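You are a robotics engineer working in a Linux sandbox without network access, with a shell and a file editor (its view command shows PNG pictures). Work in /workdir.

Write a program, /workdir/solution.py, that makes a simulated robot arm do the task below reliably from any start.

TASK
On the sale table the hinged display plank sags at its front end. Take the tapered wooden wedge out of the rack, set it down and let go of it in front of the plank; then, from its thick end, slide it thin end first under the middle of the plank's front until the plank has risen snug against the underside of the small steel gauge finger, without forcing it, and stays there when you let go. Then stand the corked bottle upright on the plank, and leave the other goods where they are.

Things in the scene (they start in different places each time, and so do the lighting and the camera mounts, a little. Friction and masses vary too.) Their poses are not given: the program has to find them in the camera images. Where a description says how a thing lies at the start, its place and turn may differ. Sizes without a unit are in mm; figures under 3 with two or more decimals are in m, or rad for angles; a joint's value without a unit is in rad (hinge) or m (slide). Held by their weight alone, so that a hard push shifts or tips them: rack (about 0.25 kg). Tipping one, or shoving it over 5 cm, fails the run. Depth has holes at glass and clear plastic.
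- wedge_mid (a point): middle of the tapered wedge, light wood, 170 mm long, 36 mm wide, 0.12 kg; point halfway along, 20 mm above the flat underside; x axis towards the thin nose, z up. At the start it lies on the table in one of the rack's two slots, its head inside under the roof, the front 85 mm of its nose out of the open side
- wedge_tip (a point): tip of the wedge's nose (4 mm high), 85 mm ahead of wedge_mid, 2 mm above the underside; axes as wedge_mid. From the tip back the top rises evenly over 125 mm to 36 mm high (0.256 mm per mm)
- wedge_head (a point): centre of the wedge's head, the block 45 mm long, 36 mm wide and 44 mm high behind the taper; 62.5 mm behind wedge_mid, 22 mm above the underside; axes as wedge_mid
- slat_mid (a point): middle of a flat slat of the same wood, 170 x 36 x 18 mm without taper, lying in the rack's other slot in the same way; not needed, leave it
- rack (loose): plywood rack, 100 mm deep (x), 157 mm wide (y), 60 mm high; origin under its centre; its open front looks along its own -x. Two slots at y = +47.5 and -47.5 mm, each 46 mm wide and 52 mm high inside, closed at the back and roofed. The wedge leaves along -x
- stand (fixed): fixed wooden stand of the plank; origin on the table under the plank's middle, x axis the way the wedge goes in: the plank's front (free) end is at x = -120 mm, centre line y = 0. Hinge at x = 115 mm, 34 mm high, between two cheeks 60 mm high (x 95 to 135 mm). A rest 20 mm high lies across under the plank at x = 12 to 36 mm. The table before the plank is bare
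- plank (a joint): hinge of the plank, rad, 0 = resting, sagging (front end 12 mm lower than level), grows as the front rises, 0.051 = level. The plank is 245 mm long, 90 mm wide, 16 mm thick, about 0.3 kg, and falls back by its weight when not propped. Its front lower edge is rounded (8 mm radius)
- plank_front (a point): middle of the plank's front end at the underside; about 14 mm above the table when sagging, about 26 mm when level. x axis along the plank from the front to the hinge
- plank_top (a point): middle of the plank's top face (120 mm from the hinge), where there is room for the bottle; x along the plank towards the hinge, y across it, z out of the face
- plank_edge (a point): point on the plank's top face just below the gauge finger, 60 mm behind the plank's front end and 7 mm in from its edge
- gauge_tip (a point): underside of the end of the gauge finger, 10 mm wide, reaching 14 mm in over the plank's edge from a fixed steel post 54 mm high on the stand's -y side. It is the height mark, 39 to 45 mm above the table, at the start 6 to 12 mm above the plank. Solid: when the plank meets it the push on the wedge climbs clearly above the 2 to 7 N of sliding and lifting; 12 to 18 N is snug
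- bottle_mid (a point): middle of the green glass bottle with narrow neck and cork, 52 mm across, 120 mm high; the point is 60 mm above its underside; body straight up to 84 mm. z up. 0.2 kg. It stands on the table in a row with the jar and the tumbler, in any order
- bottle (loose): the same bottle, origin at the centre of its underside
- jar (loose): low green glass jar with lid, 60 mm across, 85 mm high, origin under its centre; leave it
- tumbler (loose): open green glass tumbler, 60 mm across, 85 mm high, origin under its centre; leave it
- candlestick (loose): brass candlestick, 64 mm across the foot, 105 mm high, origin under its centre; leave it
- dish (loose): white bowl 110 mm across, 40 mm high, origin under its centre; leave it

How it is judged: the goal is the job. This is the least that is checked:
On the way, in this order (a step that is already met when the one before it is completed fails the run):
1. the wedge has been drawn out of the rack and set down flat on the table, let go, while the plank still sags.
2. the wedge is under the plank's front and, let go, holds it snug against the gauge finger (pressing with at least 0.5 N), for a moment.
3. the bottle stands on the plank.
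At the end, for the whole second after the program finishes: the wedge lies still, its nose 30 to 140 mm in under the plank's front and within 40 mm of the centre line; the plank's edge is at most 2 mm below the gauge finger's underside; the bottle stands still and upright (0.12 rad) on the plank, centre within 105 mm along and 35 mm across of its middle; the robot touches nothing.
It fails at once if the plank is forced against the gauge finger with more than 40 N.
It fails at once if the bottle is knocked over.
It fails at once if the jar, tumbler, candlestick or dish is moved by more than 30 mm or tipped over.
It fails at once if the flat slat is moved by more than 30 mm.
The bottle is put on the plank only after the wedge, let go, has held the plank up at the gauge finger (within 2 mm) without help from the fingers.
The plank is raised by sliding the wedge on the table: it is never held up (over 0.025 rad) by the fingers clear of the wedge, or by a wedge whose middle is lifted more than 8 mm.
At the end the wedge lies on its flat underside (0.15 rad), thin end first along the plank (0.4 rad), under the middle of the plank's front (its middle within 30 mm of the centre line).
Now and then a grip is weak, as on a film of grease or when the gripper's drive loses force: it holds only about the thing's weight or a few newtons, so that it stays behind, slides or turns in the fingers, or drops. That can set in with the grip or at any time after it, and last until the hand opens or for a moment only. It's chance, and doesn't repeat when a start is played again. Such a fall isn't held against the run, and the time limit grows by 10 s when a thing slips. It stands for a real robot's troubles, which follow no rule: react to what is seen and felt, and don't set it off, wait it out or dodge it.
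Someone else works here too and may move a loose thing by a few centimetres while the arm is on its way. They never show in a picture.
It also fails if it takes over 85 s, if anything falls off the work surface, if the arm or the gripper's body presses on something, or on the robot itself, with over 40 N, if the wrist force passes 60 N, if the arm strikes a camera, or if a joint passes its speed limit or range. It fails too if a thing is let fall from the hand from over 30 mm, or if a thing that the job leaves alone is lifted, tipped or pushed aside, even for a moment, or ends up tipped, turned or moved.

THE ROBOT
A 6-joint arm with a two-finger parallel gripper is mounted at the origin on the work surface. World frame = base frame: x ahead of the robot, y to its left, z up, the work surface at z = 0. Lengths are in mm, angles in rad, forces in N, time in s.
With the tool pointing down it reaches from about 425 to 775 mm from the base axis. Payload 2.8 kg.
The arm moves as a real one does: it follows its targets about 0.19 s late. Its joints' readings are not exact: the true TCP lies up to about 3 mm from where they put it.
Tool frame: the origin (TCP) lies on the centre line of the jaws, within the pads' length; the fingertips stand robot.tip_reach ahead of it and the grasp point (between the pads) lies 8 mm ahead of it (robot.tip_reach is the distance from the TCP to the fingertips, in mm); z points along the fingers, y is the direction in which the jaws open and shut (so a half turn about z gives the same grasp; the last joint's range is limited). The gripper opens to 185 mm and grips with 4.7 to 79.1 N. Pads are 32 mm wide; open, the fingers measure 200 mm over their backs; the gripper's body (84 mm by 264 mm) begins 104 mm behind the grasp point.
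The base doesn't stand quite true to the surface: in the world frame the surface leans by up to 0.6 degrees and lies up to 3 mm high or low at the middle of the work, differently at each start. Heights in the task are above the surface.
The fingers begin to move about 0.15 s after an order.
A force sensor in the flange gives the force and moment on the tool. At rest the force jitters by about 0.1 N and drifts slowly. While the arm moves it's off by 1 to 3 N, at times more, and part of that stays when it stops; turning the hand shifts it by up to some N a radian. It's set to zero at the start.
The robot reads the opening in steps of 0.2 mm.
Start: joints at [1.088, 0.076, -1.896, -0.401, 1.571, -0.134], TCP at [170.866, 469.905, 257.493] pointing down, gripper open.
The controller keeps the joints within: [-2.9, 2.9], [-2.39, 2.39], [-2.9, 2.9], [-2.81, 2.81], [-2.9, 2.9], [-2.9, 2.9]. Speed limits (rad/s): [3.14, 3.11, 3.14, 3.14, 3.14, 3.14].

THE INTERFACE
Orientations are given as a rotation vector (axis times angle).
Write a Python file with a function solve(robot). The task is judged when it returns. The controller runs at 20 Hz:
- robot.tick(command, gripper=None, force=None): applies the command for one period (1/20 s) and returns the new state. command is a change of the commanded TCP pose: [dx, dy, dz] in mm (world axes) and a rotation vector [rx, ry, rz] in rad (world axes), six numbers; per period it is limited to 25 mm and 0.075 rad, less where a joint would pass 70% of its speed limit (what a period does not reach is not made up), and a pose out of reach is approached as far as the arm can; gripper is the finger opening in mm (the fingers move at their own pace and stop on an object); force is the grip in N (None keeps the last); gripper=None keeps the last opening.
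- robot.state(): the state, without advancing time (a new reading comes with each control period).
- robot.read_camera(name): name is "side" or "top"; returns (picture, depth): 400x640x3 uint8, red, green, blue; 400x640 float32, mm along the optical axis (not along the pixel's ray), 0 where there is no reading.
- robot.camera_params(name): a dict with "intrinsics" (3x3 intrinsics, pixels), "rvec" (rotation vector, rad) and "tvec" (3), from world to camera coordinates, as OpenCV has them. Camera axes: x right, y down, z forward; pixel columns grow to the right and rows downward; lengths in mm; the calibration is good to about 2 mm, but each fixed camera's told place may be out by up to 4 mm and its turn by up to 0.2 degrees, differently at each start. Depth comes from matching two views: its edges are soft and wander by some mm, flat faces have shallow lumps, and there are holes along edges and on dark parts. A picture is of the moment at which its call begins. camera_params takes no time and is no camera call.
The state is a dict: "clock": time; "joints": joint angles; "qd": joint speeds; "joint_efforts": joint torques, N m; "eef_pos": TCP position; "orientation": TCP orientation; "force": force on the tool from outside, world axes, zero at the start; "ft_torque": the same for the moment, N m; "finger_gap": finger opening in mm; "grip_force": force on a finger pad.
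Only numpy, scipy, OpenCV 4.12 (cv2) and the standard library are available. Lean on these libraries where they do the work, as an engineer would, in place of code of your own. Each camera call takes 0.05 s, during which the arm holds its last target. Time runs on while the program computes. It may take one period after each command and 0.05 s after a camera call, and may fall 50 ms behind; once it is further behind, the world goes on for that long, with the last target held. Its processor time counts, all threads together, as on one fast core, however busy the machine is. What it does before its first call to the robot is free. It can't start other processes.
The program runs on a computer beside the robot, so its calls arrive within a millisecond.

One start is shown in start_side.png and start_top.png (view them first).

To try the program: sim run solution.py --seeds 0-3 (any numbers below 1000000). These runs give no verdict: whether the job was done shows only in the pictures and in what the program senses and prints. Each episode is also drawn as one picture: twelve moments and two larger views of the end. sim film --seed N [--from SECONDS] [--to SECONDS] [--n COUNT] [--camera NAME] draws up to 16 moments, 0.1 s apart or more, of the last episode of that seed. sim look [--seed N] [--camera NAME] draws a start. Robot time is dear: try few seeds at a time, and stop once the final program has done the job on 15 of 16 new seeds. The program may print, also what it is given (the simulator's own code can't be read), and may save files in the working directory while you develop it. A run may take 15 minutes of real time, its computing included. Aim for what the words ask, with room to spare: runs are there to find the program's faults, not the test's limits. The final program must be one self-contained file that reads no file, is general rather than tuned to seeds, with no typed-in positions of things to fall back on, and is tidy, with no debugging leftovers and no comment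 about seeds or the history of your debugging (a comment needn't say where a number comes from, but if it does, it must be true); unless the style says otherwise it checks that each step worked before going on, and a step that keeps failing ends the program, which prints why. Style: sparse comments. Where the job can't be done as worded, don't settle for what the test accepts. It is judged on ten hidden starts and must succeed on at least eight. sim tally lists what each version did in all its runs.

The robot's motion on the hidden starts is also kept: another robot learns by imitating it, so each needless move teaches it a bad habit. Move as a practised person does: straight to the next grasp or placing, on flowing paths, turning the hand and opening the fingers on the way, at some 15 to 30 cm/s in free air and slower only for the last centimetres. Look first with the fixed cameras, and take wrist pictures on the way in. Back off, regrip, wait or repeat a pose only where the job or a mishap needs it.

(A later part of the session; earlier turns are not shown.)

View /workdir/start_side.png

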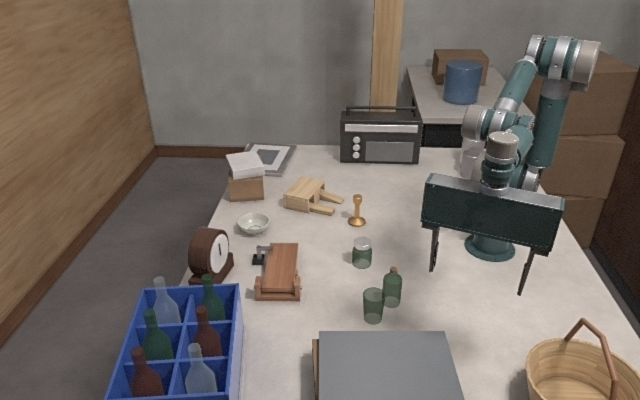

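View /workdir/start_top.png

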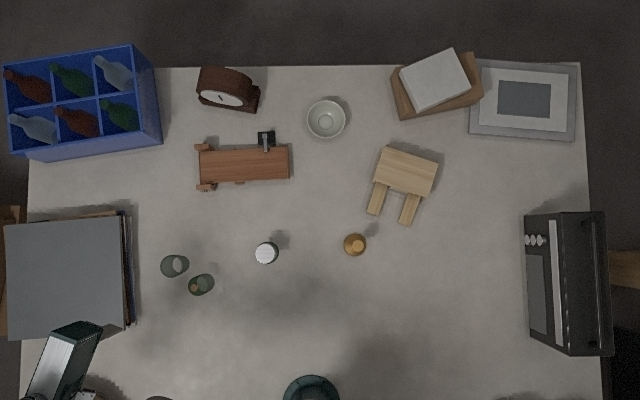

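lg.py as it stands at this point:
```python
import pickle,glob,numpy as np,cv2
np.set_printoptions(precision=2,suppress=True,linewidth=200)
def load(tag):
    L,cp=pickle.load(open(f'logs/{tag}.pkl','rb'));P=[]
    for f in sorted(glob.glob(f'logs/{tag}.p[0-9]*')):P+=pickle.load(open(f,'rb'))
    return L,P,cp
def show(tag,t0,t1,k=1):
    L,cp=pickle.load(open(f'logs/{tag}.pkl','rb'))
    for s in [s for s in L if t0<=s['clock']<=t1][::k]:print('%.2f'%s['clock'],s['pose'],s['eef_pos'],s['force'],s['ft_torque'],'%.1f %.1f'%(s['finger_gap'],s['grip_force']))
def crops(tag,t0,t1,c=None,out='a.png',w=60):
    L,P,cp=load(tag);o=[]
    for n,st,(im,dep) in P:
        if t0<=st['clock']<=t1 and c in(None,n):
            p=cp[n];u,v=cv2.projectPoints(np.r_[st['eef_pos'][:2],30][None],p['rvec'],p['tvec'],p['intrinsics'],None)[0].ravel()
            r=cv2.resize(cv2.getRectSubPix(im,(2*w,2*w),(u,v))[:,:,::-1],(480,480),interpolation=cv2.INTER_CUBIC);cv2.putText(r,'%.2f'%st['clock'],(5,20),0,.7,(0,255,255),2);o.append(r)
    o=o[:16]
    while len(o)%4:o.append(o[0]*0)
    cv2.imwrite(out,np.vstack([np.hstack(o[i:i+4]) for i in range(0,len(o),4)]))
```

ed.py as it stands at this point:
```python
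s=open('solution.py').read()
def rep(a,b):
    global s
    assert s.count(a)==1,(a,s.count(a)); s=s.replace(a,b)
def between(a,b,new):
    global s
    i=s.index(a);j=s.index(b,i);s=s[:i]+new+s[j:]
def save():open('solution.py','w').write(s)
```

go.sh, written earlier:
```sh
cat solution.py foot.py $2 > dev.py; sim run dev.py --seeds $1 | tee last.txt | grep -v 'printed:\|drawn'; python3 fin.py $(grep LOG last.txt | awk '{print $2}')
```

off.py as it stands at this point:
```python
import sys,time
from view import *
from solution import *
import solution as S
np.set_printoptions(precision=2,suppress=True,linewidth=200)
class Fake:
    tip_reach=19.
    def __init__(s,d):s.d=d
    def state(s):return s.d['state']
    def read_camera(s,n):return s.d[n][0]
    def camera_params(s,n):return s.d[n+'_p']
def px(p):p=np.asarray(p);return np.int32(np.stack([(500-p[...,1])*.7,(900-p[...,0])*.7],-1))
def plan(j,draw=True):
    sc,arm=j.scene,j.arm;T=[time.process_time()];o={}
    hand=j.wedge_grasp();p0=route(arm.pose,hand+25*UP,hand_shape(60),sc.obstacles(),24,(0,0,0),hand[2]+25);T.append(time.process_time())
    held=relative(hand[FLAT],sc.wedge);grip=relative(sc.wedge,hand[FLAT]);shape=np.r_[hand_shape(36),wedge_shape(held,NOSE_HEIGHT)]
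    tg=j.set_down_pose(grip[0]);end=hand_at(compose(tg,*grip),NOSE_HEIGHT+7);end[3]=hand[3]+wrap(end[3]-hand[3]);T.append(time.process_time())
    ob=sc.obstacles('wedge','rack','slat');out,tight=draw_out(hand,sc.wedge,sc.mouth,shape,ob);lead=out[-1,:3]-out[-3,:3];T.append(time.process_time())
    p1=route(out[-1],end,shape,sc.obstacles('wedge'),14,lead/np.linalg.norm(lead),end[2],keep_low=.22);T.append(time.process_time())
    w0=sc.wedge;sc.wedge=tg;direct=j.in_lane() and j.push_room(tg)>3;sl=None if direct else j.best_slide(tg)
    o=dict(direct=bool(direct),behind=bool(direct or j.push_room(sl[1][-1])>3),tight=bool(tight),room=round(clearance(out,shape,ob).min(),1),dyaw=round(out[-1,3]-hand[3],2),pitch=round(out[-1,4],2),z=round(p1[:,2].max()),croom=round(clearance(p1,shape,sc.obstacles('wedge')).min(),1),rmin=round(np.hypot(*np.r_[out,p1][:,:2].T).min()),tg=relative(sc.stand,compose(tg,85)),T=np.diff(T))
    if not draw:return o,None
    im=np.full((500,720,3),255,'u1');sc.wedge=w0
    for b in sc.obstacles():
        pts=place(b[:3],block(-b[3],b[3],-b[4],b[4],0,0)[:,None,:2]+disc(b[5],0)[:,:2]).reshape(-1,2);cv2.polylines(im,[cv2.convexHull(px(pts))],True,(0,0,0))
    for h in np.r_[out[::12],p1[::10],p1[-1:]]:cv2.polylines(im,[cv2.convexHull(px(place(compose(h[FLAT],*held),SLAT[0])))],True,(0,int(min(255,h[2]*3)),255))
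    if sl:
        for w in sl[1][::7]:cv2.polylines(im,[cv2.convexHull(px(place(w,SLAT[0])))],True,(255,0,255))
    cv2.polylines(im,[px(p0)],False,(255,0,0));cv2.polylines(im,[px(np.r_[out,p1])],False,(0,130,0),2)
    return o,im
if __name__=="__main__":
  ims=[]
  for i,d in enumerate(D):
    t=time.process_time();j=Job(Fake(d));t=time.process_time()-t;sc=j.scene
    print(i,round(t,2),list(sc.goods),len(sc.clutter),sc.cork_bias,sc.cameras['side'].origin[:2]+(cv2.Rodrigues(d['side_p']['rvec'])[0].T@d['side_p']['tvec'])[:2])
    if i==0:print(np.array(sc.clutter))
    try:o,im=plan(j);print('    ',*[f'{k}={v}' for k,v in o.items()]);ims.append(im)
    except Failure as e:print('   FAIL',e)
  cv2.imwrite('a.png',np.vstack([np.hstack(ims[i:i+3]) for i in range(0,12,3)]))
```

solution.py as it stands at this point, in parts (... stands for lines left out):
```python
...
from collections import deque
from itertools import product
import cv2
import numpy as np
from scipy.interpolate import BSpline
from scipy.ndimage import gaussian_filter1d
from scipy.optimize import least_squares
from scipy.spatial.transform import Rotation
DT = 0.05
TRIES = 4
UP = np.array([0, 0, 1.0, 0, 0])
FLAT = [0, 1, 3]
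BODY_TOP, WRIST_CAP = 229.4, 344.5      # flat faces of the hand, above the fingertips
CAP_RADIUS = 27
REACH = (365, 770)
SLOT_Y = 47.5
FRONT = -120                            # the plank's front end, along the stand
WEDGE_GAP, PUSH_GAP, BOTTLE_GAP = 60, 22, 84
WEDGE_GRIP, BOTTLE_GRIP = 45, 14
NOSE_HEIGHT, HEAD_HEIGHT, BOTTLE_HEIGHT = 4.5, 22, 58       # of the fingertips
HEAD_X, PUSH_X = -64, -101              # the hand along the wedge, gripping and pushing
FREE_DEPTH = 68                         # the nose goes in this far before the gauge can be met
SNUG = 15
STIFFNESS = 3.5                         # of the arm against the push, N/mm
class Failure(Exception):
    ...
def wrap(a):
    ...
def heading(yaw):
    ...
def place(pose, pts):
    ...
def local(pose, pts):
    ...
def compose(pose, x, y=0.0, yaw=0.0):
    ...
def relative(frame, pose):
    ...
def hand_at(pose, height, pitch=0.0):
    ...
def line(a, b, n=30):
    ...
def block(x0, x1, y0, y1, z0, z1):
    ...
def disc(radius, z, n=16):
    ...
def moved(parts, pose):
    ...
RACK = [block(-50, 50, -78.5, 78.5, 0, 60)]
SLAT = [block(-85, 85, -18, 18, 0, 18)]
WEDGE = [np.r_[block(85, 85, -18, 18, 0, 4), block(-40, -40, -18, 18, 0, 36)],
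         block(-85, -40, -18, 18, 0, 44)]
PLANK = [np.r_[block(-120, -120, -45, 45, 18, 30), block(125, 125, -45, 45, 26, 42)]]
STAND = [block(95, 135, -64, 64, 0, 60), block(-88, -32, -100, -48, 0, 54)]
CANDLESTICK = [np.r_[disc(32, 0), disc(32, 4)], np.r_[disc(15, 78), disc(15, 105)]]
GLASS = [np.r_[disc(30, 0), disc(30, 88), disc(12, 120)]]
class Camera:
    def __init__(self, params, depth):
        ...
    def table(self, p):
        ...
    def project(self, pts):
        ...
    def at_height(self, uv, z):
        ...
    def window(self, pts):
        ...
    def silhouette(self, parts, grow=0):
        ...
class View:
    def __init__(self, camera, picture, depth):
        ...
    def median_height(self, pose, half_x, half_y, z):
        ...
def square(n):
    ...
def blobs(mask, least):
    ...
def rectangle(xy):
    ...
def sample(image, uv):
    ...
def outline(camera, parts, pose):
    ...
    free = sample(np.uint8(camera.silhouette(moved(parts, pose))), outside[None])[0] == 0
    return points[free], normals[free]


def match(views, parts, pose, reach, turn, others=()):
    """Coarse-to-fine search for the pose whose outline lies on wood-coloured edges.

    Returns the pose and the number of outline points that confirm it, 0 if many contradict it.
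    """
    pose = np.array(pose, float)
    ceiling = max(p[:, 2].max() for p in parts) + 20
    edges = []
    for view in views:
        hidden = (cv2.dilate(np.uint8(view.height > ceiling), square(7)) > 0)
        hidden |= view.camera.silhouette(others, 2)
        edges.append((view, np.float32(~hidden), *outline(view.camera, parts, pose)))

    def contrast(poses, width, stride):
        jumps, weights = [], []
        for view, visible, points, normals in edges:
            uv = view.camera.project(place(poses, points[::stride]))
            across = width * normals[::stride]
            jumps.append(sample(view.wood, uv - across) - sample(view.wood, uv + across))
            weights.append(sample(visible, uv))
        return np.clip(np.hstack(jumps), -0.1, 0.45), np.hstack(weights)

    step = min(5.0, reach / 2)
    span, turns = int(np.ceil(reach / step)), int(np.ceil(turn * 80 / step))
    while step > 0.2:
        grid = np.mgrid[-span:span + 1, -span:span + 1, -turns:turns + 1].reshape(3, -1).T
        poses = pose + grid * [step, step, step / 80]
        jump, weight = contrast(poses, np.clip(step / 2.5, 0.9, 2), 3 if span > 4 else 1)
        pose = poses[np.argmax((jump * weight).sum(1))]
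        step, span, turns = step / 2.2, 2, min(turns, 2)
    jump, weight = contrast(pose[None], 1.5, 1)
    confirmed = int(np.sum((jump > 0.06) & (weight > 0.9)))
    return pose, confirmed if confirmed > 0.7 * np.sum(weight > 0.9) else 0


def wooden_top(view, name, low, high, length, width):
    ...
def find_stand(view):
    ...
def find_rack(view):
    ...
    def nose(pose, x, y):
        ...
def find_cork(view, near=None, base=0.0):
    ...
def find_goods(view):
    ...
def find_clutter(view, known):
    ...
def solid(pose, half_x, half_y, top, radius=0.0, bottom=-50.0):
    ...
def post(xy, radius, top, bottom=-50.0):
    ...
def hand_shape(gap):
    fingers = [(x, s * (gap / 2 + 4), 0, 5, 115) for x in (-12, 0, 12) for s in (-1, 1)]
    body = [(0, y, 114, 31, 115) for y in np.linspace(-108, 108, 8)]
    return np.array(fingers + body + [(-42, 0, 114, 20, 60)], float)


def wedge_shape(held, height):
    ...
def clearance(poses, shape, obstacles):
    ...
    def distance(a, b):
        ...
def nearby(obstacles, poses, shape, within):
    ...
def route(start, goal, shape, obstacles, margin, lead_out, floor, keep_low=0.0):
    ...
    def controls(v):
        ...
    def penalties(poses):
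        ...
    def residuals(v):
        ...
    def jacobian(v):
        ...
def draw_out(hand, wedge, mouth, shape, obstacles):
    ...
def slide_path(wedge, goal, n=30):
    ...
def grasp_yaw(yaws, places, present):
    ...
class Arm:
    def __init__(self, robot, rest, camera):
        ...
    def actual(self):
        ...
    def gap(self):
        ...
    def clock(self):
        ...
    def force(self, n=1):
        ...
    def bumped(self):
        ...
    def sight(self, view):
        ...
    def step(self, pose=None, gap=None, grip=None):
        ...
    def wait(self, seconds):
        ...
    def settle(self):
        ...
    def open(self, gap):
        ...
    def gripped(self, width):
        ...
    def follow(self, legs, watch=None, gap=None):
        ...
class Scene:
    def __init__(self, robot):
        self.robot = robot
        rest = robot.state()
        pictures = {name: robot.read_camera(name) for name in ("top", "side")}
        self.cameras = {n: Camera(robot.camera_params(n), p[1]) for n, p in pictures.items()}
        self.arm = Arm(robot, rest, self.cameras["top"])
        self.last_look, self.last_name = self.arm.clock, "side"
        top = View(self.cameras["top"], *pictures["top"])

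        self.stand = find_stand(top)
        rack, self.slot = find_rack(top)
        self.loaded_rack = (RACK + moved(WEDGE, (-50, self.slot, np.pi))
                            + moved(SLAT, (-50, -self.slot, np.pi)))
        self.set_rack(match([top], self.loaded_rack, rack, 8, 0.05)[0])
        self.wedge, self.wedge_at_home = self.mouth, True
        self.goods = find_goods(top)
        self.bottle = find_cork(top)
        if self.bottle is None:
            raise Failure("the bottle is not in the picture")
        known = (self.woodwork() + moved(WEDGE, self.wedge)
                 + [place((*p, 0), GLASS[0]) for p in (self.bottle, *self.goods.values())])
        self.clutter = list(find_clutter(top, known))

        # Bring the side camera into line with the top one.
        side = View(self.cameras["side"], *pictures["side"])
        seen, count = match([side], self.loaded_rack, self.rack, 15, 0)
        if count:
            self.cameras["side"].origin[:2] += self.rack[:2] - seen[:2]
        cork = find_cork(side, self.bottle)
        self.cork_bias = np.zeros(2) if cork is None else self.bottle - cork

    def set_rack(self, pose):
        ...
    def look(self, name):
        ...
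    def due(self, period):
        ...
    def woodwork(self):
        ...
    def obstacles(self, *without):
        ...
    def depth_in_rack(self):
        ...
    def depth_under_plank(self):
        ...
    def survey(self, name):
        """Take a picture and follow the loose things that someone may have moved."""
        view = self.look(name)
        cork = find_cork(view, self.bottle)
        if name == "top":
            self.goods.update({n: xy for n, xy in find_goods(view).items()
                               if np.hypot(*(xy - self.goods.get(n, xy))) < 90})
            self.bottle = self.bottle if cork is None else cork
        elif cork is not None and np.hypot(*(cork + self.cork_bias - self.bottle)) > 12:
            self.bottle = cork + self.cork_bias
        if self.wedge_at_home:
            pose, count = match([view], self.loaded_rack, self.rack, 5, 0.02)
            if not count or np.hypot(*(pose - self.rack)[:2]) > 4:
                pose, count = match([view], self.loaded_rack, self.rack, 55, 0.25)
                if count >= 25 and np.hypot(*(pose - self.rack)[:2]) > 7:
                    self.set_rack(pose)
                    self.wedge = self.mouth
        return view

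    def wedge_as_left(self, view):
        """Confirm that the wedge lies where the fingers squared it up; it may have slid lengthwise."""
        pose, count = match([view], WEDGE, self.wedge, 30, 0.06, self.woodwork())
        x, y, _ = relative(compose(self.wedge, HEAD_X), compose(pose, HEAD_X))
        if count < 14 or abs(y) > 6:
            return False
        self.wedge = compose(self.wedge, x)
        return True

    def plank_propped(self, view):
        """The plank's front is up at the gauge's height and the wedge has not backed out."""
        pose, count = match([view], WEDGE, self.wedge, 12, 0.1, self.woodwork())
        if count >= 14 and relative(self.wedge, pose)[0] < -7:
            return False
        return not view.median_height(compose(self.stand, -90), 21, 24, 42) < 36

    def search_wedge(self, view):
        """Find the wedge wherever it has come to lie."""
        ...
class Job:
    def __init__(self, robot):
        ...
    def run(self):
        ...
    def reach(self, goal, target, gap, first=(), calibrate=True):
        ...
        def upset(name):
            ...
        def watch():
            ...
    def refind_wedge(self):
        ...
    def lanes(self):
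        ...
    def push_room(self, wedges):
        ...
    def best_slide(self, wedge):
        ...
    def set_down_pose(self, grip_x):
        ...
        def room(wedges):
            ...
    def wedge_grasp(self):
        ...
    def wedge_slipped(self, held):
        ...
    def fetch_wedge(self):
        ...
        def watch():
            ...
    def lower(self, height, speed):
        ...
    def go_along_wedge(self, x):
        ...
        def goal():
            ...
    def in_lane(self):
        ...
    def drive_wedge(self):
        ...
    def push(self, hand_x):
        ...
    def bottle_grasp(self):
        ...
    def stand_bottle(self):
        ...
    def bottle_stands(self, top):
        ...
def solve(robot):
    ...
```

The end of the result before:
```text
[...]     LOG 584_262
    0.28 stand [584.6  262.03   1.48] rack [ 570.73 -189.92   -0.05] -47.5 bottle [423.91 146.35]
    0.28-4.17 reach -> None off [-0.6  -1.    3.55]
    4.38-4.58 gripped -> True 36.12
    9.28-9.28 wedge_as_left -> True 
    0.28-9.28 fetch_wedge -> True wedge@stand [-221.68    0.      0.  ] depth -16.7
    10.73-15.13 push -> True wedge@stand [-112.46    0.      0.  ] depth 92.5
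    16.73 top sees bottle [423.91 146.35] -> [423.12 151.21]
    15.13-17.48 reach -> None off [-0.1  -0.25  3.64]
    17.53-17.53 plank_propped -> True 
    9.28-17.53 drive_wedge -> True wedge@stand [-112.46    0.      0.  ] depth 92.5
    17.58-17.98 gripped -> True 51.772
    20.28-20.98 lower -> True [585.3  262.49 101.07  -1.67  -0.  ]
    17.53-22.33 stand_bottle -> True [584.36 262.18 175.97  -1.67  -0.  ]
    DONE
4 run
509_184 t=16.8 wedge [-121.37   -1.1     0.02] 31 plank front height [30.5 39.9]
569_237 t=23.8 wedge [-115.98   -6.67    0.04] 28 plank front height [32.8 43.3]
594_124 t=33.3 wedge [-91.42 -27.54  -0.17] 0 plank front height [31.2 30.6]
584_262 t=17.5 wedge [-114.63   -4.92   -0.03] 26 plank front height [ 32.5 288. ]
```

```bash
cd /workdir; python3 -c "
from lg import *
show('569_237',6,8.6,2);crops('569_237',4.5,11.3,w=50)"
```

View /workdir/a.png

```text
6.03 [ 471.98 -264.47   20.56   -0.33    0.  ] [ 473.76 -275.56   24.46] [-0.63 -2.32 -2.13] [-0.02  0.15 -0.01] 36.1 44.2
6.13 [ 477.21 -243.33   28.05   -0.38    0.  ] [ 471.46 -270.68   30.39] [-0.86 -4.69 -2.97] [-0.19  0.19 -0.02] 36.1 44.2
6.28 [ 486.85 -222.28   28.86   -0.46    0.  ] [ 476.95 -250.33   42.6 ] [ 0.03 -1.69 -0.85] [ 0.07  0.06 -0.02] 36.1 44.2
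6.38 [ 499.02 -203.9    26.57   -0.54    0.  ] [ 482.43 -235.89   45.6 ] [-0.77 -3.35 -1.37] [-0.11  0.17 -0.03] 36.1 44.2
6.53 [ 513.19 -188.06   23.57   -0.62    0.  ] [ 494.05 -209.89   44.82] [-0.89 -1.43 -1.45] [ 0.13  0.07 -0.01] 36.1 44.2
6.63 [ 528.86 -174.38   20.89   -0.71    0.  ] [ 503.12 -197.28   43.61] [-0.81 -2.39 -1.23] [-0.07  0.18 -0.02] 36.1 44.2
6.78 [ 545.24 -161.92   18.56   -0.79    0.  ] [ 522.53 -178.57   40.58] [ 4.79  6.8  -0.99] [ 0.83 -0.25 -0.58] 35.8 46.9
6.88 [ 561.64 -149.76   16.52   -0.88    0.  ] [ 533.62 -168.86   38.64] [-1.81 -3.61 -2.58] [-0.06  0.18 -0.01] 35.8 45.0
7.03 [ 577.35 -136.88   14.77   -0.97    0.  ] [ 554.89 -153.1    36.38] [ 0.21 -3.04 -1.87] [ 0.05 -0.04 -0.01] 35.8 45.0
7.13 [ 591.14 -121.84   13.35   -1.06    0.  ] [ 566.15 -143.76   34.95] [-0.9  -3.71 -3.07] [-0.07  0.15 -0.02] 35.8 45.0
7.28 [ 601.   -103.1    12.39   -1.14    0.  ] [ 585.05 -125.53   33.44] [-0.06 -3.1  -1.29] [-0.03 -0.03 -0.03] 35.8 45.0
7.38 [605.79 -80.85  12.03  -1.22   0.  ] [ 593.68 -113.72   33.05] [-1.33 -5.17  0.33] [-0.51 -0.04 -0.05] 35.8 45.0
7.53 [606.06 -61.47  12.18  -1.27   0.  ] [603.2 -87.4  33. ] [ 0.5  -3.19  1.64] [-0.43 -0.14 -0.03] 35.8 45.0
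7.63 [605.73 -56.67  12.27  -1.28   0.  ] [605.44 -73.    33.01] [-1.   -3.33  1.75] [-0.54 -0.07 -0.03] 35.8 45.0
7.73 [605.73 -56.67  12.27  -1.28   0.  ] [606.63 -62.54  33.04] [-1.04 -3.51  2.55] [-0.54 -0.08 -0.01] 35.8 45.0
7.83 [605.73 -56.67  12.27  -1.28   0.  ] [607.01 -58.23  33.02] [-1.08 -4.01  1.93] [-0.55 -0.07 -0.02] 35.8 45.0
7.93 [605.73 -56.67  12.27  -1.28   0.  ] [606.89 -56.57  32.81] [-0.99 -4.21  3.18] [-0.71 -0.15 -0.01] 35.8 45.0
8.03 [605.73 -56.67  12.27  -1.28   0.  ] [606.66 -55.8   32.54] [-0.89 -4.67  4.45] [-0.91 -0.23 -0.  ] 35.8 45.0
8.13 [605.73 -56.67  12.27  -1.28   0.  ] [606.48 -55.44  32.09] [-0.85 -5.3   6.29] [-1.17 -0.28 -0.01] 35.8 45.0
8.23 [605.73 -56.67   8.89  -1.28   0.  ] [606.39 -55.25  31.81] [-0.36 -4.65  6.06] [-1.16 -0.46  0.05] 35.8 45.0
8.33 [605.73 -56.67   5.5   -1.28   0.  ] [605.66 -54.78  29.76] [ 0.22 -3.05  5.86] [-0.67 -0.54  0.14] 35.8 45.0
8.43 [605.73 -56.67   5.5   -1.28   0.  ] [605.35 -54.37  26.75] [-1.44 -1.76  6.22] [-0.37 -0.16  0.02] 35.8 45.0
8.53 [605.73 -56.67   5.5   -1.28   0.  ] [604.6  -54.14  24.1 ] [-1.15 -3.05 -0.08] [-0.06  0.03 -0.02] 39.9 0.0
```

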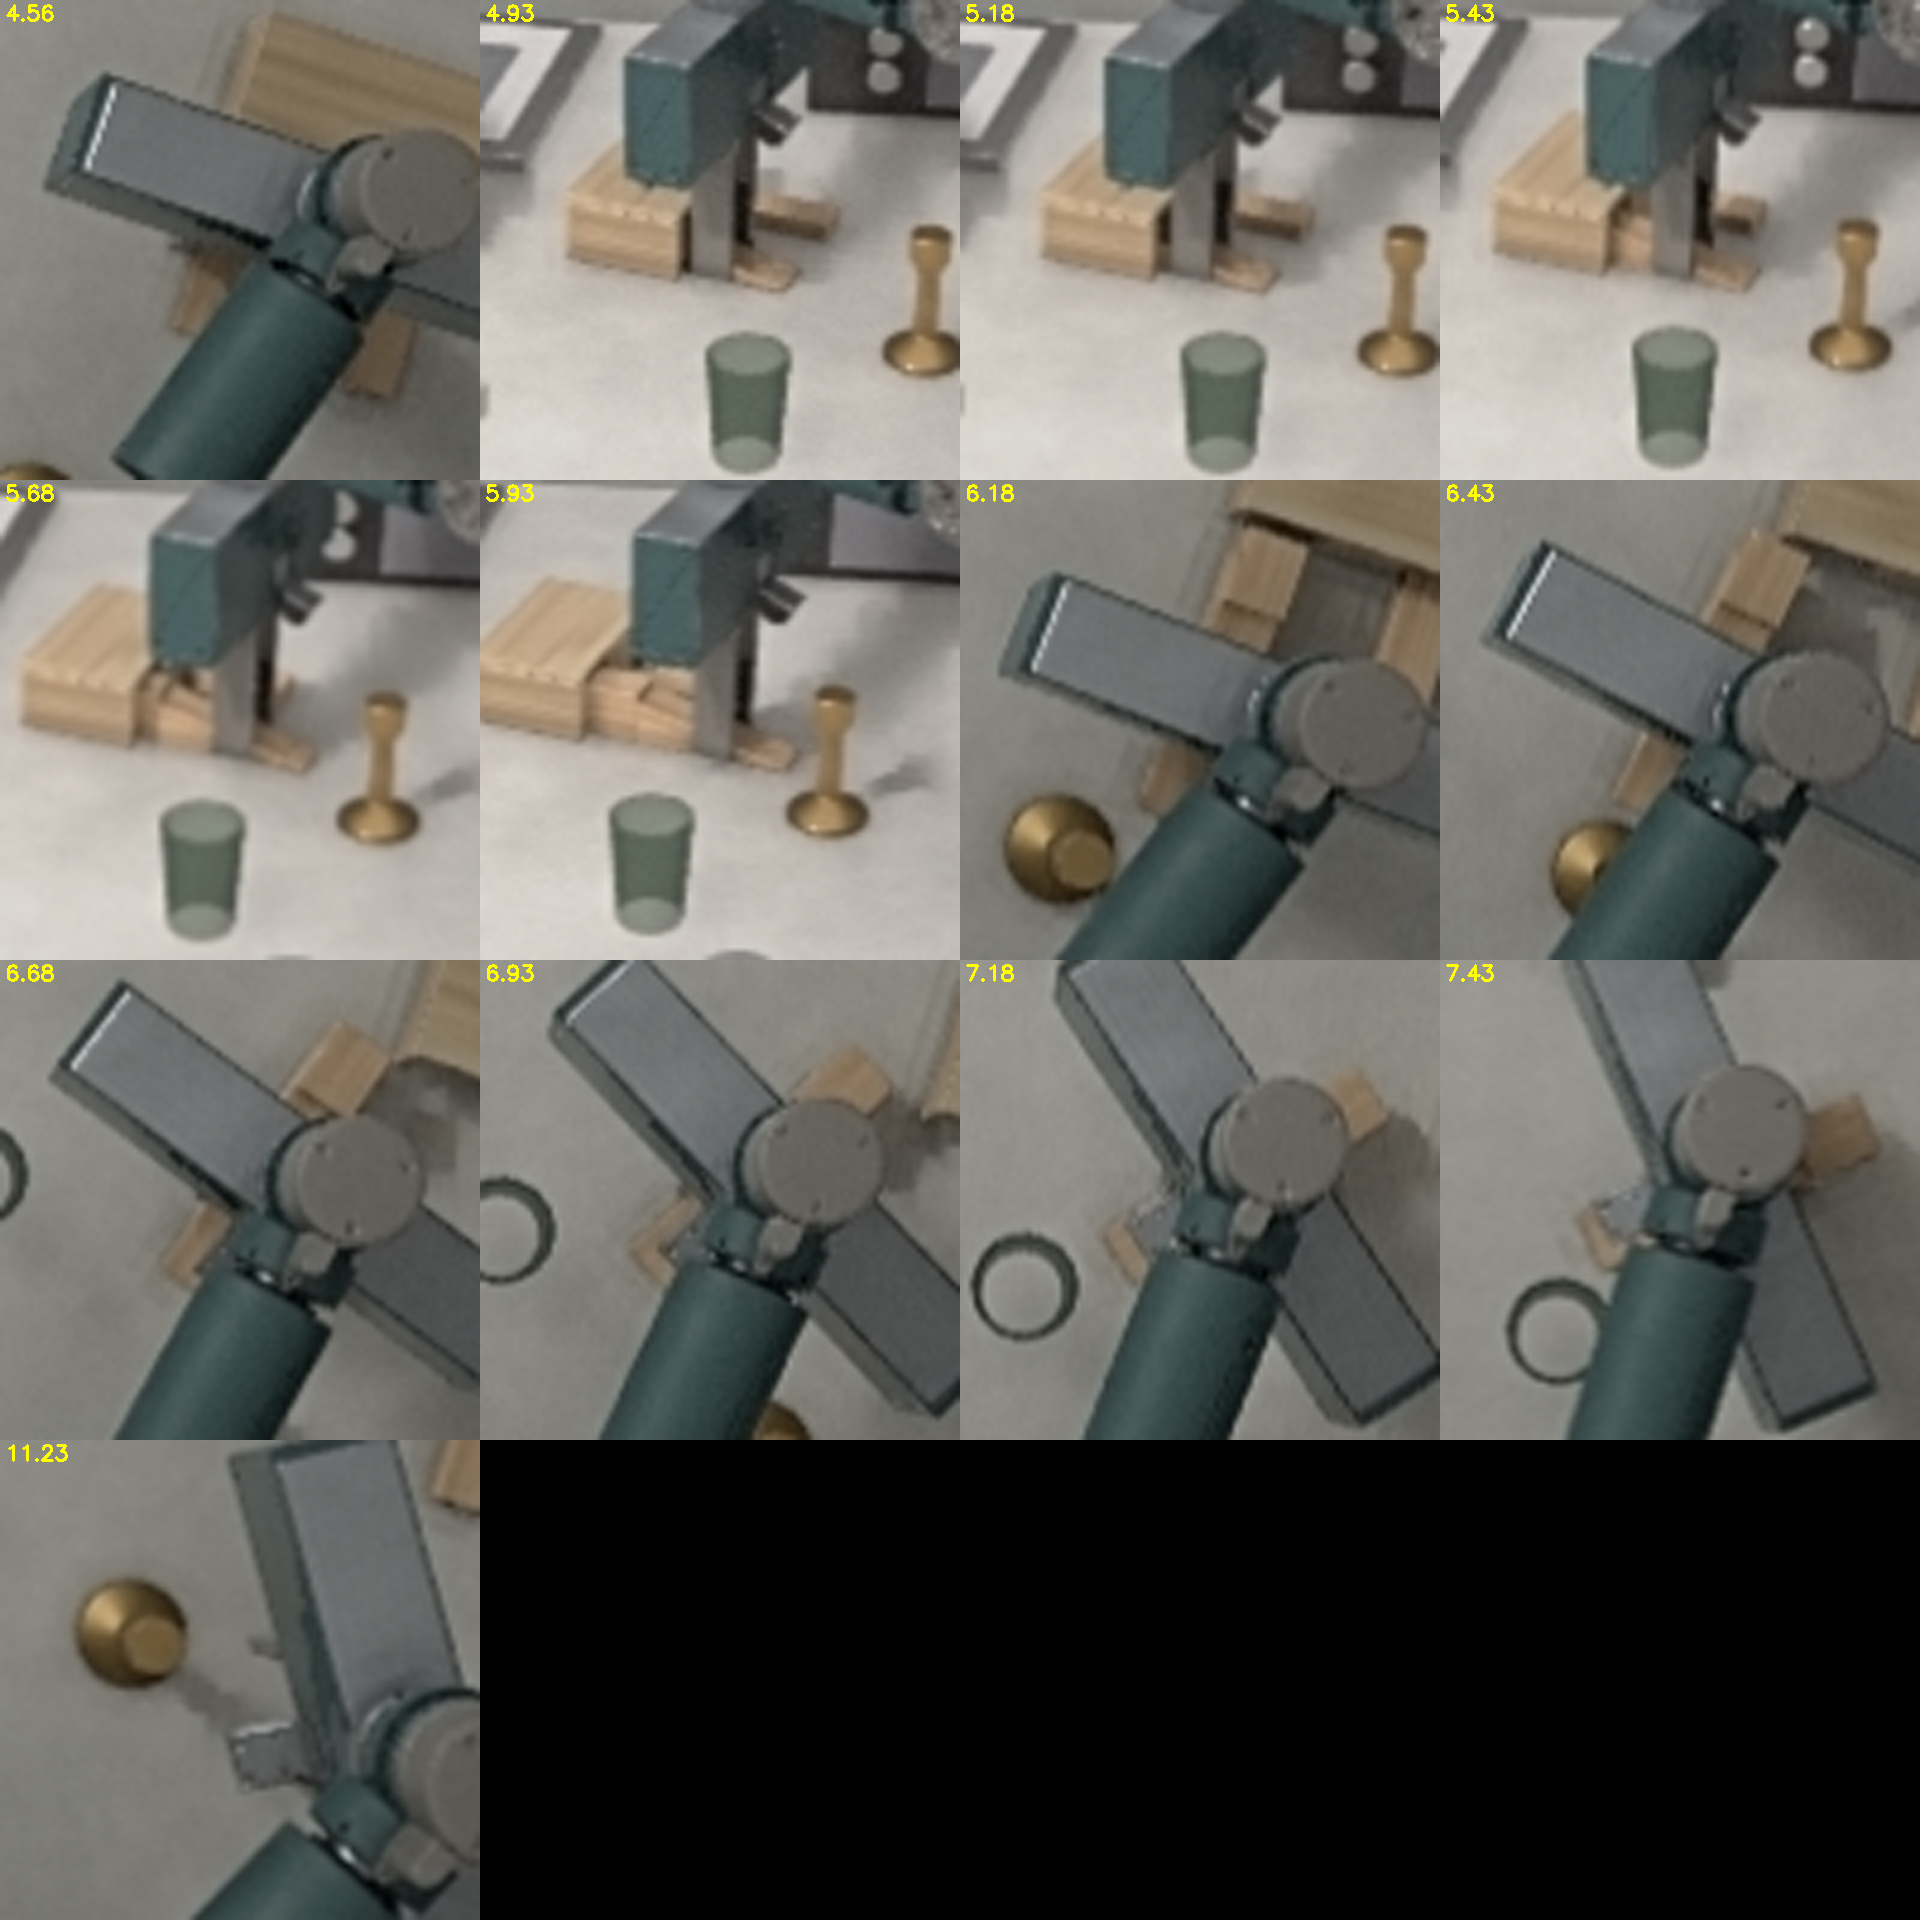

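```bash
cd /workdir; cat > t8.py <<'E'
import sys
from lg import *
from solution import *
for tag in sys.argv[1:]:
    L,P,cp=load(tag);tops=[p for p in P if p[0]=='top'];cam=Camera(cp['top'],tops[0][2][1]);v=View(cam,*tops[0][2]);rk,slot=find_rack(v);parts=RACK+moved(SLAT,(-50,-slot,np.pi))
    for n,st,pic in tops[:1]+tops[7:]:
        v=View(cam,*pic);p,c=match([v],parts,rk,10,.06);g=find_goods(v);print('%.2f'%st['clock'],p,c,g.get('candlestick'),g.get('tumbler'))
E
python3 t8.py 569_237 | head -16; python3 -c "
from lg import *
show('569_237',6.6,7.4,1)"; sim tally | tail -4
```

```text
0.00 [ 617.08 -375.72   -0.31] 95 [ 395.63 -190.81] [519.14 -38.57]
4.01 [ 616.52 -376.49   -0.31] 53 None [519.14 -38.57]
4.56 [ 616.52 -376.49   -0.31] 49 None [519.14 -38.57]
6.18 [ 617.64 -376.06   -0.3 ] 77 None [519.14 -38.57]
6.43 [ 617.9  -375.76   -0.3 ] 85 None [519.14 -38.57]
6.68 [ 617.55 -375.09   -0.3 ] 96 None [519.14 -38.57]
6.93 [ 616.65 -376.24   -0.31] 95 None [519.14 -38.57]
7.18 [ 617.86 -375.81   -0.31] 98 None [519.14 -38.57]
7.43 [ 617.29 -375.6    -0.31] 96 None None
11.23 [ 617.64 -375.21   -0.3 ] 98 [ 395.49 -190.87] [519.14 -38.57]
11.83 [ 617.08 -375.81   -0.31] 98 None [519.14 -38.57]
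12.43 [ 617.55 -376.28   -0.31] 98 None [519.14 -38.57]
13.03 [ 617.51 -375.6    -0.31] 95 None None
13.33 [ 617.64 -376.28   -0.31] 96 None None
13.73 [ 617.55 -376.28   -0.31] 97 None None
13.98 [ 617.51 -375.81   -0.31] 98 None None
6.63 [ 528.86 -174.38   20.89   -0.71    0.  ] [ 503.12 -197.28   43.61] [-0.81 -2.39 -1.23] [-0.07  0.18 -0.02] 36.1 44.2
6.68 [ 535.37 -169.3    19.92   -0.74    0.  ] [ 509.37 -190.72   42.61] [-1.32 -2.23 -1.66] [-0.01  0.12 -0.03] 36.1 44.2
6.78 [ 545.24 -161.92   18.56   -0.79    0.  ] [ 522.53 -178.57   40.58] [ 4.79  6.8  -0.99] [ 0.83 -0.25 -0.58] 35.8 46.9
6.83 [ 555.12 -154.65   17.3    -0.85    0.  ] [ 527.91 -173.89   39.72] [-1.1  -2.62 -3.95] [0.22 0.22 0.01] 35.8 45.3
6.88 [ 561.64 -149.76   16.52   -0.88    0.  ] [ 533.62 -168.86   38.64] [-1.81 -3.61 -2.58] [-0.06  0.18 -0.01] 35.8 45.0
6.93 [ 568.06 -144.76   15.78   -0.92    0.  ] [ 540.58 -163.48   37.74] [-0.87 -3.28 -1.88] [-0.01  0.11 -0.01] 35.8 45.0
7.03 [ 577.35 -136.88   14.77   -0.97    0.  ] [ 554.89 -153.1    36.38] [ 0.21 -3.04 -1.87] [ 0.05 -0.04 -0.01] 35.8 45.0
7.08 [ 585.98 -128.23   13.87   -1.02    0.  ] [ 560.5  -148.71   35.75] [-0.71 -3.62 -1.45] [-0.05  0.08 -0.01] 35.8 45.0
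7.13 [ 591.14 -121.84   13.35   -1.06    0.  ] [ 566.15 -143.76   34.95] [-0.9  -3.71 -3.07] [-0.07  0.15 -0.02] 35.8 45.0
7.18 [ 595.65 -114.82   12.9    -1.09    0.  ] [ 572.65 -137.95   34.29] [-1.29 -3.5  -1.91] [-0.05  0.08 -0.03] 35.8 45.0
7.28 [ 601.   -103.1    12.39   -1.14    0.  ] [ 585.05 -125.53   33.44] [-0.06 -3.1  -1.29] [-0.03 -0.03 -0.03] 35.8 45.0
7.33 [604.5  -90.1   12.1   -1.19   0.  ] [ 589.59 -120.11   33.21] [-1.81 -4.82  0.41] [-0.34 -0.02 -0.03] 35.8 45.0
7.38 [605.79 -80.85  12.03  -1.22   0.  ] [ 593.68 -113.72   33.05] [-1.33 -5.17  0.33] [-0.51 -0.04 -0.05] 35.8 45.0
version 5, dev.py: 1 runs, on seeds 1; peak wrist force 13 N, highest fall 0 mm, largest shift of a thing to be left alone 0 mm
version 6, dev.py: 4 runs, on seeds 0-3; peak wrist force 28 N, highest fall 0 mm, largest shift of a thing to be left alone 0 mm
version 7, dev.py: 4 runs, on seeds 2-5; peak wrist force 15 N, highest fall 0 mm, largest shift of a thing to be left alone 0 mm
The program as it stands hasn't run.
```

```bash
cd /workdir; python3 - <<'E'
from ed import *
rep('Returns the pose and the number of outline points that confirm it, 0 if many contradict it.','Returns the pose and the number of outline points that confirm it, or -1 if many contradict it.')
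rep('return pose, confirmed if confirmed > 0.7 * np.sum(weight > 0.9) else 0','return pose, confirmed if confirmed >= 0.7 * np.sum(weight > 0.9) - 2 else -1')
rep('''        if count:
            self.cameras''','''        if count > 20:
            self.cameras''')
rep('if not count or np.hypot','if count < 0 or np.hypot')
between('    def wedge_as_left','    def plank_propped','''    def wedge_as_left(self, view):
        """False if the wedge is seen not to lie where the fingers squared it up; it may have slid lengthwise."""
        pose, count = match([view], WEDGE, self.wedge, 8, 0.06, self.woodwork())
        if count < 0 or abs(relative(self.wedge, pose)[0]) > 7:
            pose, count = match([view], WEDGE, self.wedge, 40, 0.06, self.woodwork())
        if count < 16:
            return count >= 0
        x, y, _ = relative(compose(self.wedge, HEAD_X), compose(pose, HEAD_X))
        if abs(y) < 8:
            self.wedge = compose(self.wedge, x)
        return abs(y) < 8

''')
rep('''    body = [(0, y, 114, 31, 115) for y in np.linspace(-108, 108, 8)]
''','''    body = [(0, y, 114, 28, 115) for y in np.linspace(-104, 104, 8)]
    body += [(x, y, 114, 5, 115) for x in (-22, 22) for y in (-127, 127)]
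''')
save()
E
sed -i 's/keep_low=.22/keep_low=.4/' off.py
cat > mc.py <<'E'
from off import *
from collections import Counter
from multiprocessing import Pool
j=Job(Fake(D[0]));sc=j.scene;clut=[c for c in sc.clutter if abs(c[1]+50)>30];p0=j.arm.pose.copy()
def one(seed,draw=False):
    r=np.random.default_rng(seed);U=r.uniform;j.arm.pose=p0.copy()
    while True:
        sc.stand=np.array([U(505,665),U(65,290),np.pi/2+U(-.2,.2)]);sc.slot=r.choice([-47.5,47.5]);sc.set_rack(np.array([U(505,655),U(-410,-190),U(-.52,.3)]));sc.wedge=sc.mouth;sc.wedge_at_home=True
        sc.clutter=clut+[solid((U(755,815),U(-95,25),U(0,1)),55,55,38)]
        G=[np.array([U(300,520),U(-40,375)]) for _ in range(3)];c=np.array([U(330,430),U(-230,-110)]);sc.bottle=G[0];sc.goods={}
        ob=sc.obstacles('bottle');P=np.array(G+[c])
        if np.hypot(*G[0])<425 or min(np.hypot(*(P[a]-P[b])) for a in range(4) for b in range(a))<80:continue
        if clearance(np.c_[P,np.zeros((4,3))],np.array([[0,0,0,32,50.]]),ob).min()<22:continue
        if clearance(hand_at(compose(sc.stand,-75),0),np.array([[0,0,0,45,50.]]),sc.obstacles('plank','stand','clutter')).min()<30:continue
        sc.goods=dict(jar=G[1],tumbler=G[2],candlestick=c);break
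    try:
        o,im=plan(j,draw)
        sc.wedge=compose(sc.stand,-110);h=hand_at(compose(sc.stand,-231,0,-np.pi),62);h[3]=wrap(h[3]);j.arm.pose=h
        g=j.bottle_grasp();o['broom']=clearance(g,hand_shape(84),sc.obstacles('bottle')).min();o['bturn']=abs(g[3]-h[3])
        route(h,g+25*UP,hand_shape(84),sc.obstacles(),24,(0,0,1),62)
        end=hand_at((*sc.stand[:2],g[3]),124);p=route(g+12*UP,end,np.r_[hand_shape(52),[(0,0,-58,26,120)]],sc.obstacles('bottle'),24,(0,0,1),70,keep_low=.1);o['bz']=p[:,2].max()-58
        return (o,im) if draw else o
    except Failure as e:
        return dict(fail=str(e),seed=seed,c=local(compose(sc.mouth,85),sc.goods['candlestick']).round(),w=sc.mouth,front=local(sc.rack,place(sc.stand,(-120,0))).round(),g=[local(sc.stand,x).round() for x in G])
if __name__=="__main__":
    R=Pool(4).map(one,range(400))
    for o in R:
        if 'fail' in o:print(o)
    K=[o for o in R if 'fail' not in o]
    print(len(K),Counter((o['direct'],o['behind']) for o in K),sum(o['tight'] for o in K))
    for k in('room','croom','z','rmin','broom','bturn','bz'):print(k,np.percentile([o[k] for o in K],[0,1,5,25,50,75,90,95,100]))
E
time OMP_NUM_THREADS=1 OPENBLAS_NUM_THREADS=1 python3 mc.py
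```

```bash
cd /workdir; sh go.sh 4,6,7,8 2>&1 | tail -100
```

```text
{'fail': 'there is no room for the wedge before the plank', 'seed': 11, 'c': array([  92., -121.]), 'w': array([ 578.08, -267.97,    3.08]), 'front': array([-101.,  424.]), 'g': [array([-234.,   27.]), array([-58., 186.]), array([-227.,  238.])]}
{'fail': 'there is no room for the wedge before the plank', 'seed': 22, 'c': array([ 68., -59.]), 'w': array([ 533.12, -248.33,    3.32]), 'front': array([  3., 187.]), 'g': [array([-149.,  107.]), array([-39., 154.]), array([143., 243.])]}
{'fail': 'there is no clear way for the hand', 'seed': 60, 'c': array([ -18., -294.]), 'w': array([ 515.51, -455.7 ,    3.44]), 'front': array([186., 364.]), 'g': [array([182., 278.]), array([-83., 149.]), array([-33., 290.])]}
{'fail': 'there is no clear way for the hand', 'seed': 94, 'c': array([  46., -179.]), 'w': array([ 501.78, -396.89,    3.08]), 'front': array([-28., 474.]), 'g': [array([ 65., 128.]), array([-219.,   71.]), array([-126.,  151.])]}
{'fail': 'there is no room for the wedge before the plank', 'seed': 106, 'c': array([ 118., -157.]), 'w': array([ 478.51, -339.27,    2.7 ]), 'front': array([-160.,  389.]), 'g': [array([ 70., 211.]), array([-143.,  235.]), array([-189.,   39.])]}
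{'fail': 'there is no room for the wedge before the plank', 'seed': 120, 'c': array([  48., -208.]), 'w': array([ 501.05, -369.73,    2.92]), 'front': array([ 23., 436.]), 'g': [array([ 76., 206.]), array([ 43., 317.]), array([-40., 187.])]}
{'fail': 'there is no room for the wedge before the plank', 'seed': 125, 'c': array([  76., -130.]), 'w': array([ 546.25, -262.53,    3.18]), 'front': array([-31., 172.]), 'g': [array([ 89., 168.]), array([230.,  51.]), array([220., 214.])]}
{'fail': 'there is no room for the wedge before the plank', 'seed': 129, 'c': array([ 48., -76.]), 'w': array([ 543.74, -174.11,    3.24]), 'front': array([-31., 181.]), 'g': [array([287.,  16.]), array([134., 197.]), array([-55., 125.])]}
{'fail': 'there is no room for the wedge before the plank', 'seed': 131, 'c': array([106., -14.]), 'w': array([ 523.19, -172.34,    2.91]), 'front': array([-19., 178.]), 'g': [array([-29., 138.]), array([-121.,  110.]), array([192., 187.])]}
{'fail': 'there is no room for the wedge before the plank', 'seed': 136, 'c': array([  56., -135.]), 'w': array([ 541.28, -314.9 ,    3.21]), 'front': array([-63., 390.]), 'g': [array([-205.,  -14.]), array([-141.,  149.]), array([-40., 149.])]}
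{'fail': "the wedge's way out of the rack is blocked", 'seed': 146, 'c': array([  14., -312.]), 'w': array([ 536.09, -458.03,    3.36]), 'front': array([ 97., 515.]), 'g': [array([123., 157.]), array([-271.,  163.]), array([ 34., 179.])]}
{'fail': 'there is no room for the wedge before the plank', 'seed': 152, 'c': array([  93., -120.]), 'w': array([ 547.2 , -251.99,    3.43]), 'front': array([  1., 153.]), 'g': [array([231.,   4.]), array([142., 172.]), array([-38., 175.])]}
{'fail': 'there is no room for the wedge before the plank', 'seed': 170, 'c': array([ 56., -71.]), 'w': array([ 559.2 , -240.53,    3.05]), 'front': array([-72., 195.]), 'g': [array([-107.,  114.]), array([-71., 235.]), array([149., 172.])]}
{'fail': 'there is no room for the wedge before the plank', 'seed': 184, 'c': array([83., 59.]), 'w': array([ 548.65, -173.66,    2.75]), 'front': array([-16., 210.]), 'g': [array([303., 170.]), array([ 64., 295.]), array([237.,  81.])]}
{'fail': 'there is no room for the wedge before the plank', 'seed': 189, 'c': array([  42., -127.]), 'w': array([ 472.19, -318.77,    3.14]), 'front': array([153., 406.]), 'g': [array([197., 226.]), array([-101.,  187.]), array([ 24., 336.])]}
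{'fail': 'there is no room for the wedge before the plank', 'seed': 190, 'c': array([118., -85.]), 'w': array([ 542.55, -261.03,    3.13]), 'front': array([ 17., 181.]), 'g': [array([295., 188.]), array([301.,  96.]), array([ 30., 144.])]}
{'fail': 'there is no room for the wedge before the plank', 'seed': 203, 'c': array([  40., -132.]), 'w': array([ 492.61, -271.  ,    2.97]), 'front': array([ 80., 350.]), 'g': [array([299., 301.]), array([142., 262.]), array([ 59., 225.])]}
{'fail': 'there is no room for the wedge before the plank', 'seed': 205, 'c': array([  82., -104.]), 'w': array([ 524.97, -326.21,    3.  ]), 'front': array([ 44., 388.]), 'g': [array([115., 139.]), array([230., 223.]), array([252., 121.])]}
{'fail': 'there is no room for the wedge before the plank', 'seed': 216, 'c': array([  94., -113.]), 'w': array([ 495.99, -282.15,    2.92]), 'front': array([ 24., 404.]), 'g': [array([ 67., 271.]), array([-162.,  291.]), array([-257.,  279.])]}
{'fail': 'there is no room for the wedge before the plank', 'seed': 219, 'c': array([178.,  10.]), 'w': array([ 591.53, -238.89,    2.91]), 'front': array([-43., 150.]), 'g': [array([-18., 136.]), array([ 89., 138.]), array([288., 279.])]}
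{'fail': 'there is no room for the wedge before the plank', 'seed': 233, 'c': array([  50., -178.]), 'w': array([ 571.07, -336.16,    3.35]), 'front': array([ 22., 478.]), 'g': [array([ 12., 103.]), array([102., 213.]), array([-206.,   33.])]}
{'fail': 'there is no room for the wedge before the plank', 'seed': 239, 'c': array([ 64., -90.]), 'w': array([ 537.18, -240.47,    2.97]), 'front': array([-32., 153.]), 'g': [array([225., 323.]), array([117., 244.]), array([230., 189.])]}
{'fail': 'there is no room for the wedge before the plank', 'seed': 250, 'c': array([132.,  11.]), 'w': array([ 583.15, -164.02,    2.95]), 'front': array([-17., 167.]), 'g': [array([ 72., 122.]), array([260., 191.]), array([ 14., 303.])]}
{'fail': 'there is no clear way for the hand', 'seed': 268, 'c': array([  94., -192.]), 'w': array([ 566.54, -321.5 ,    3.22]), 'front': array([ 10., 465.]), 'g': [array([-28., 172.]), array([  5., 305.]), array([-214.,   65.])]}
{'fail': 'there is no room for the wedge before the plank', 'seed': 281, 'c': array([ 108., -146.]), 'w': array([ 533.13, -250.59,    3.19]), 'front': array([  4., 181.]), 'g': [array([146., 183.]), array([ 20., 135.]), array([-142.,  189.])]}
{'fail': 'there is no room for the wedge before the plank', 'seed': 292, 'c': array([ 78., -63.]), 'w': array([ 572.05, -241.91,    3.04]), 'front': array([-48., 193.]), 'g': [array([193., 199.]), array([-19., 223.]), array([ 92., 229.])]}
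{'fail': 'there is no room for the wedge before the plank', 'seed': 294, 'c': array([ 92., -93.]), 'w': array([ 522.45, -313.17,    2.69]), 'front': array([-52., 323.]), 'g': [array([207., 123.]), array([-66., 332.]), array([ 50., 326.])]}
{'fail': 'there is no clear way for the hand', 'seed': 308, 'c': array([ 92., -31.]), 'w': array([ 552.15, -222.87,    2.82]), 'front': array([-127.,  307.]), 'g': [array([188., 184.]), array([-198.,   61.]), array([-152.,  160.])]}
{'fail': 'there is no room for the wedge before the plank', 'seed': 355, 'c': array([ 142., -113.]), 'w': array([ 573.39, -246.62,    3.16]), 'front': array([-77., 353.]), 'g': [array([-12., 104.]), array([-217.,   52.]), array([-218.,  206.])]}
{'fail': 'there is no room for the wedge before the plank', 'seed': 364, 'c': array([118.,  73.]), 'w': array([ 619.37, -144.78,    2.78]), 'front': array([-76., 288.]), 'g': [array([ 53., 269.]), array([-142.,  329.]), array([114., 147.])]}
{'fail': 'there is no room for the wedge before the plank', 'seed': 382, 'c': array([211., -89.]), 'w': array([ 583.44, -396.45,    2.73]), 'front': array([-293.,  377.]), 'g': [array([141., 238.]), array([-182.,   29.]), array([-219.,  190.])]}
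{'fail': 'there is no room for the wedge before the plank', 'seed': 391, 'c': array([ -5., -83.]), 'w': array([ 477.53, -198.93,    3.18]), 'front': array([ 14., 394.]), 'g': [array([-288.,  -12.]), array([-177.,  128.]), array([-227.,   44.])]}
{'fail': 'there is no room for the wedge before the plank', 'seed': 396, 'c': array([ 95., 149.]), 'w': array([ 609.32, -135.81,    2.83]), 'front': array([-19., 168.]), 'g': [array([224., 123.]), array([ 63., 245.]), array([268., 314.])]}
367 Counter({(True, True): 284, (False, True): 73, (False, False): 10}) 83
room [ 0.8   4.6  11.   16.5  21.8  48.95 71.6  81.98 98.4 ]
croom [3.8 6.4 8.  8.  8.  8.  8.5 8.7 9.3]
z [ 12.   13.   13.   15.   34.   40.   79.   83.7 129. ]
rmin [377.   396.66 423.2  470.   494.   519.   536.   545.4  571.  ]
broom [ 16.49  19.73  21.9   25.92  48.57  74.63 100.69 112.87 145.36]
bturn [0.   0.   0.   0.02 0.04 0.09 0.56 0.88 1.65]
bz [ 69.    69.19  69.49  70.79  71.58  72.09  82.73  86.62 114.48]

real	1m6.923s
user	3m47.522s
sys	0m19.237s
```

```text
seed 4: ran (28.83 s, 0.33 s of it while the program computed)
  peaks (forces smoothed over 0.04 s; joint_speed as a share of its limit): {'wrist_N': 14.22, 'joint_speed': 0.36}
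    LOG 594_124
    0.17 stand [594.66 124.44   1.4 ] rack [ 540.86 -223.64    0.08] 47.5 bottle [448.68  16.72]
    0.17-3.88 reach -> None off [ 0.    1.5  -1.02]
    4.18-4.28 gripped -> True 35.776
    9.88-9.88 wedge_as_left -> True 
    0.17-9.88 fetch_wedge -> True wedge@stand [-188.55  -73.3     1.04] depth -25.5
    10.73-11.08 gripped -> True 35.948
    15.48-15.48 wedge_as_left -> True 
    16.48-20.48 push -> True wedge@stand [-102.62    1.04    0.06] depth 102.2
    20.48-22.78 reach -> None off [ 5.6   0.9  -1.26]
    22.83-22.83 plank_propped -> True 
    9.88-22.83 drive_wedge -> True wedge@stand [-102.62    1.04    0.06] depth 102.2
    22.88-23.28 gripped -> True 51.6
    25.48-26.13 lower -> True [595.35 124.93 102.57  -1.66  -0.  ]
    22.83-27.48 stand_bottle -> True [594.36 124.83 177.24  -1.66  -0.  ]
    DONE
seed 6: ran (1.58 s, 0.18 s of it while the program computed)
  peaks (forces smoothed over 0.04 s; joint_speed as a share of its limit): {'wrist_N': 0.02, 'joint_speed': 0.0}
    Stopped: there is no clear way for the hand
    LOG 627_196
    0.19 stand [627.78 196.82   1.53] rack [ 556.56 -408.68    0.29] -47.5 bottle [415.78 120.51]
seed 7: ran (29.71 s, 0.41 s of it while the program computed)
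  peaks (forces smoothed over 0.04 s; joint_speed as a share of its limit): {'wrist_N': 13.78, 'joint_speed': 0.37}
    LOG 577_95
    0.18 stand [577.95  95.21   1.46] rack [ 649.38 -245.71   -0.09] 47.5 bottle [458.74  10.5 ]
    0.18-4.13 reach -> None off [2.   1.5  3.96]
    4.38-4.53 gripped -> True 36.12
    7.08-7.12 wedge_slipped -> True 
    7.53-7.67 lower -> False [ 487.06 -237.56    8.63    0.36   -0.  ]
    7.67-10.38 refind_wedge -> None wedge@stand [-332.92   31.13    2.06] depth -253.1
    0.18-10.38 fetch_wedge -> False wedge@stand [-332.92   31.13    2.06] depth -253.1
    10.38-12.57 reach -> None off [1.5  3.5  3.72]
    12.86-12.96 gripped -> True 35.948
    14.51-14.56 wedge_slipped -> True 
    16.66-16.66 wedge_as_left -> True 
    10.38-16.66 fetch_wedge -> True wedge@stand [-218.2   -0.     0. ] depth -13.2
    17.76-21.26 push -> True wedge@stand [-123.74    0.      0.  ] depth 81.3
    21.26-23.81 reach -> None off [1.  2.5 3.8]
    23.86-23.86 plank_propped -> True 
    16.66-23.86 drive_wedge -> True wedge@stand [-123.74    0.      0.  ] depth 81.3
    23.91-24.31 gripped -> True 51.6
    26.41-27.06 lower -> True [578.69  95.6   99.88  -0.88  -0.  ]
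    23.86-28.41 stand_bottle -> True [577.61  95.55 174.58  -0.88  -0.  ]
    DONE
seed 8: ran (26.58 s, 0.23 s of it while the program computed)
  peaks (forces smoothed over 0.04 s; joint_speed as a share of its limit): {'wrist_N': 15.43, 'joint_speed': 0.37}; upsets: ['bottle was moved 16 mm at 2.2 s']
    LOG 618_99
    0.17 stand [618.13  99.85   1.68] rack [ 552.97 -348.28   -0.17] 47.5 bottle [453.84 163.68]
    2.58 side sees bottle [453.84 163.68] -> [461.46 173.63]
    0.17-4.22 reach -> None off [-1.2   1.8   2.34]
    4.48-4.63 gripped -> True 36.12
    9.68-9.68 wedge_as_left -> True 
    0.17-9.68 fetch_wedge -> True wedge@stand [-220.94   -6.06    0.06] depth -16.1
    11.13-15.73 push -> True wedge@stand [-111.24    0.53    0.06] depth 93.6
    15.73-18.48 reach -> None off [-1.2   5.05  2.64]
    18.53-18.53 plank_propped -> True 
    9.68-18.53 drive_wedge -> True wedge@stand [-111.24    0.53    0.06] depth 93.6
    18.58-18.98 gripped -> True 51.428000000000004
    21.13-21.83 lower -> True [618.87 100.21 101.22  -1.43  -0.  ]
    18.53-25.28 stand_bottle -> True [ 436.43 -110.71  200.86   -0.72   -0.  ]
    DONE
4 run
594_124 t=22.8 wedge [-106.02   19.8     0.26] 14 plank front height [ 31.2 288.6]
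627_196 t=0.0 wedge [-86.65  34.23  -0.01] -1 plank front height [32.8 32.8]
577_95 t=23.8 wedge [-126.07   -0.3    -0.01] 31 plank front height [31.3 39. ]
618_99 t=18.5 wedge [-113.98   -2.01    0.03] 27 plank front height [32.1 41.6]
```

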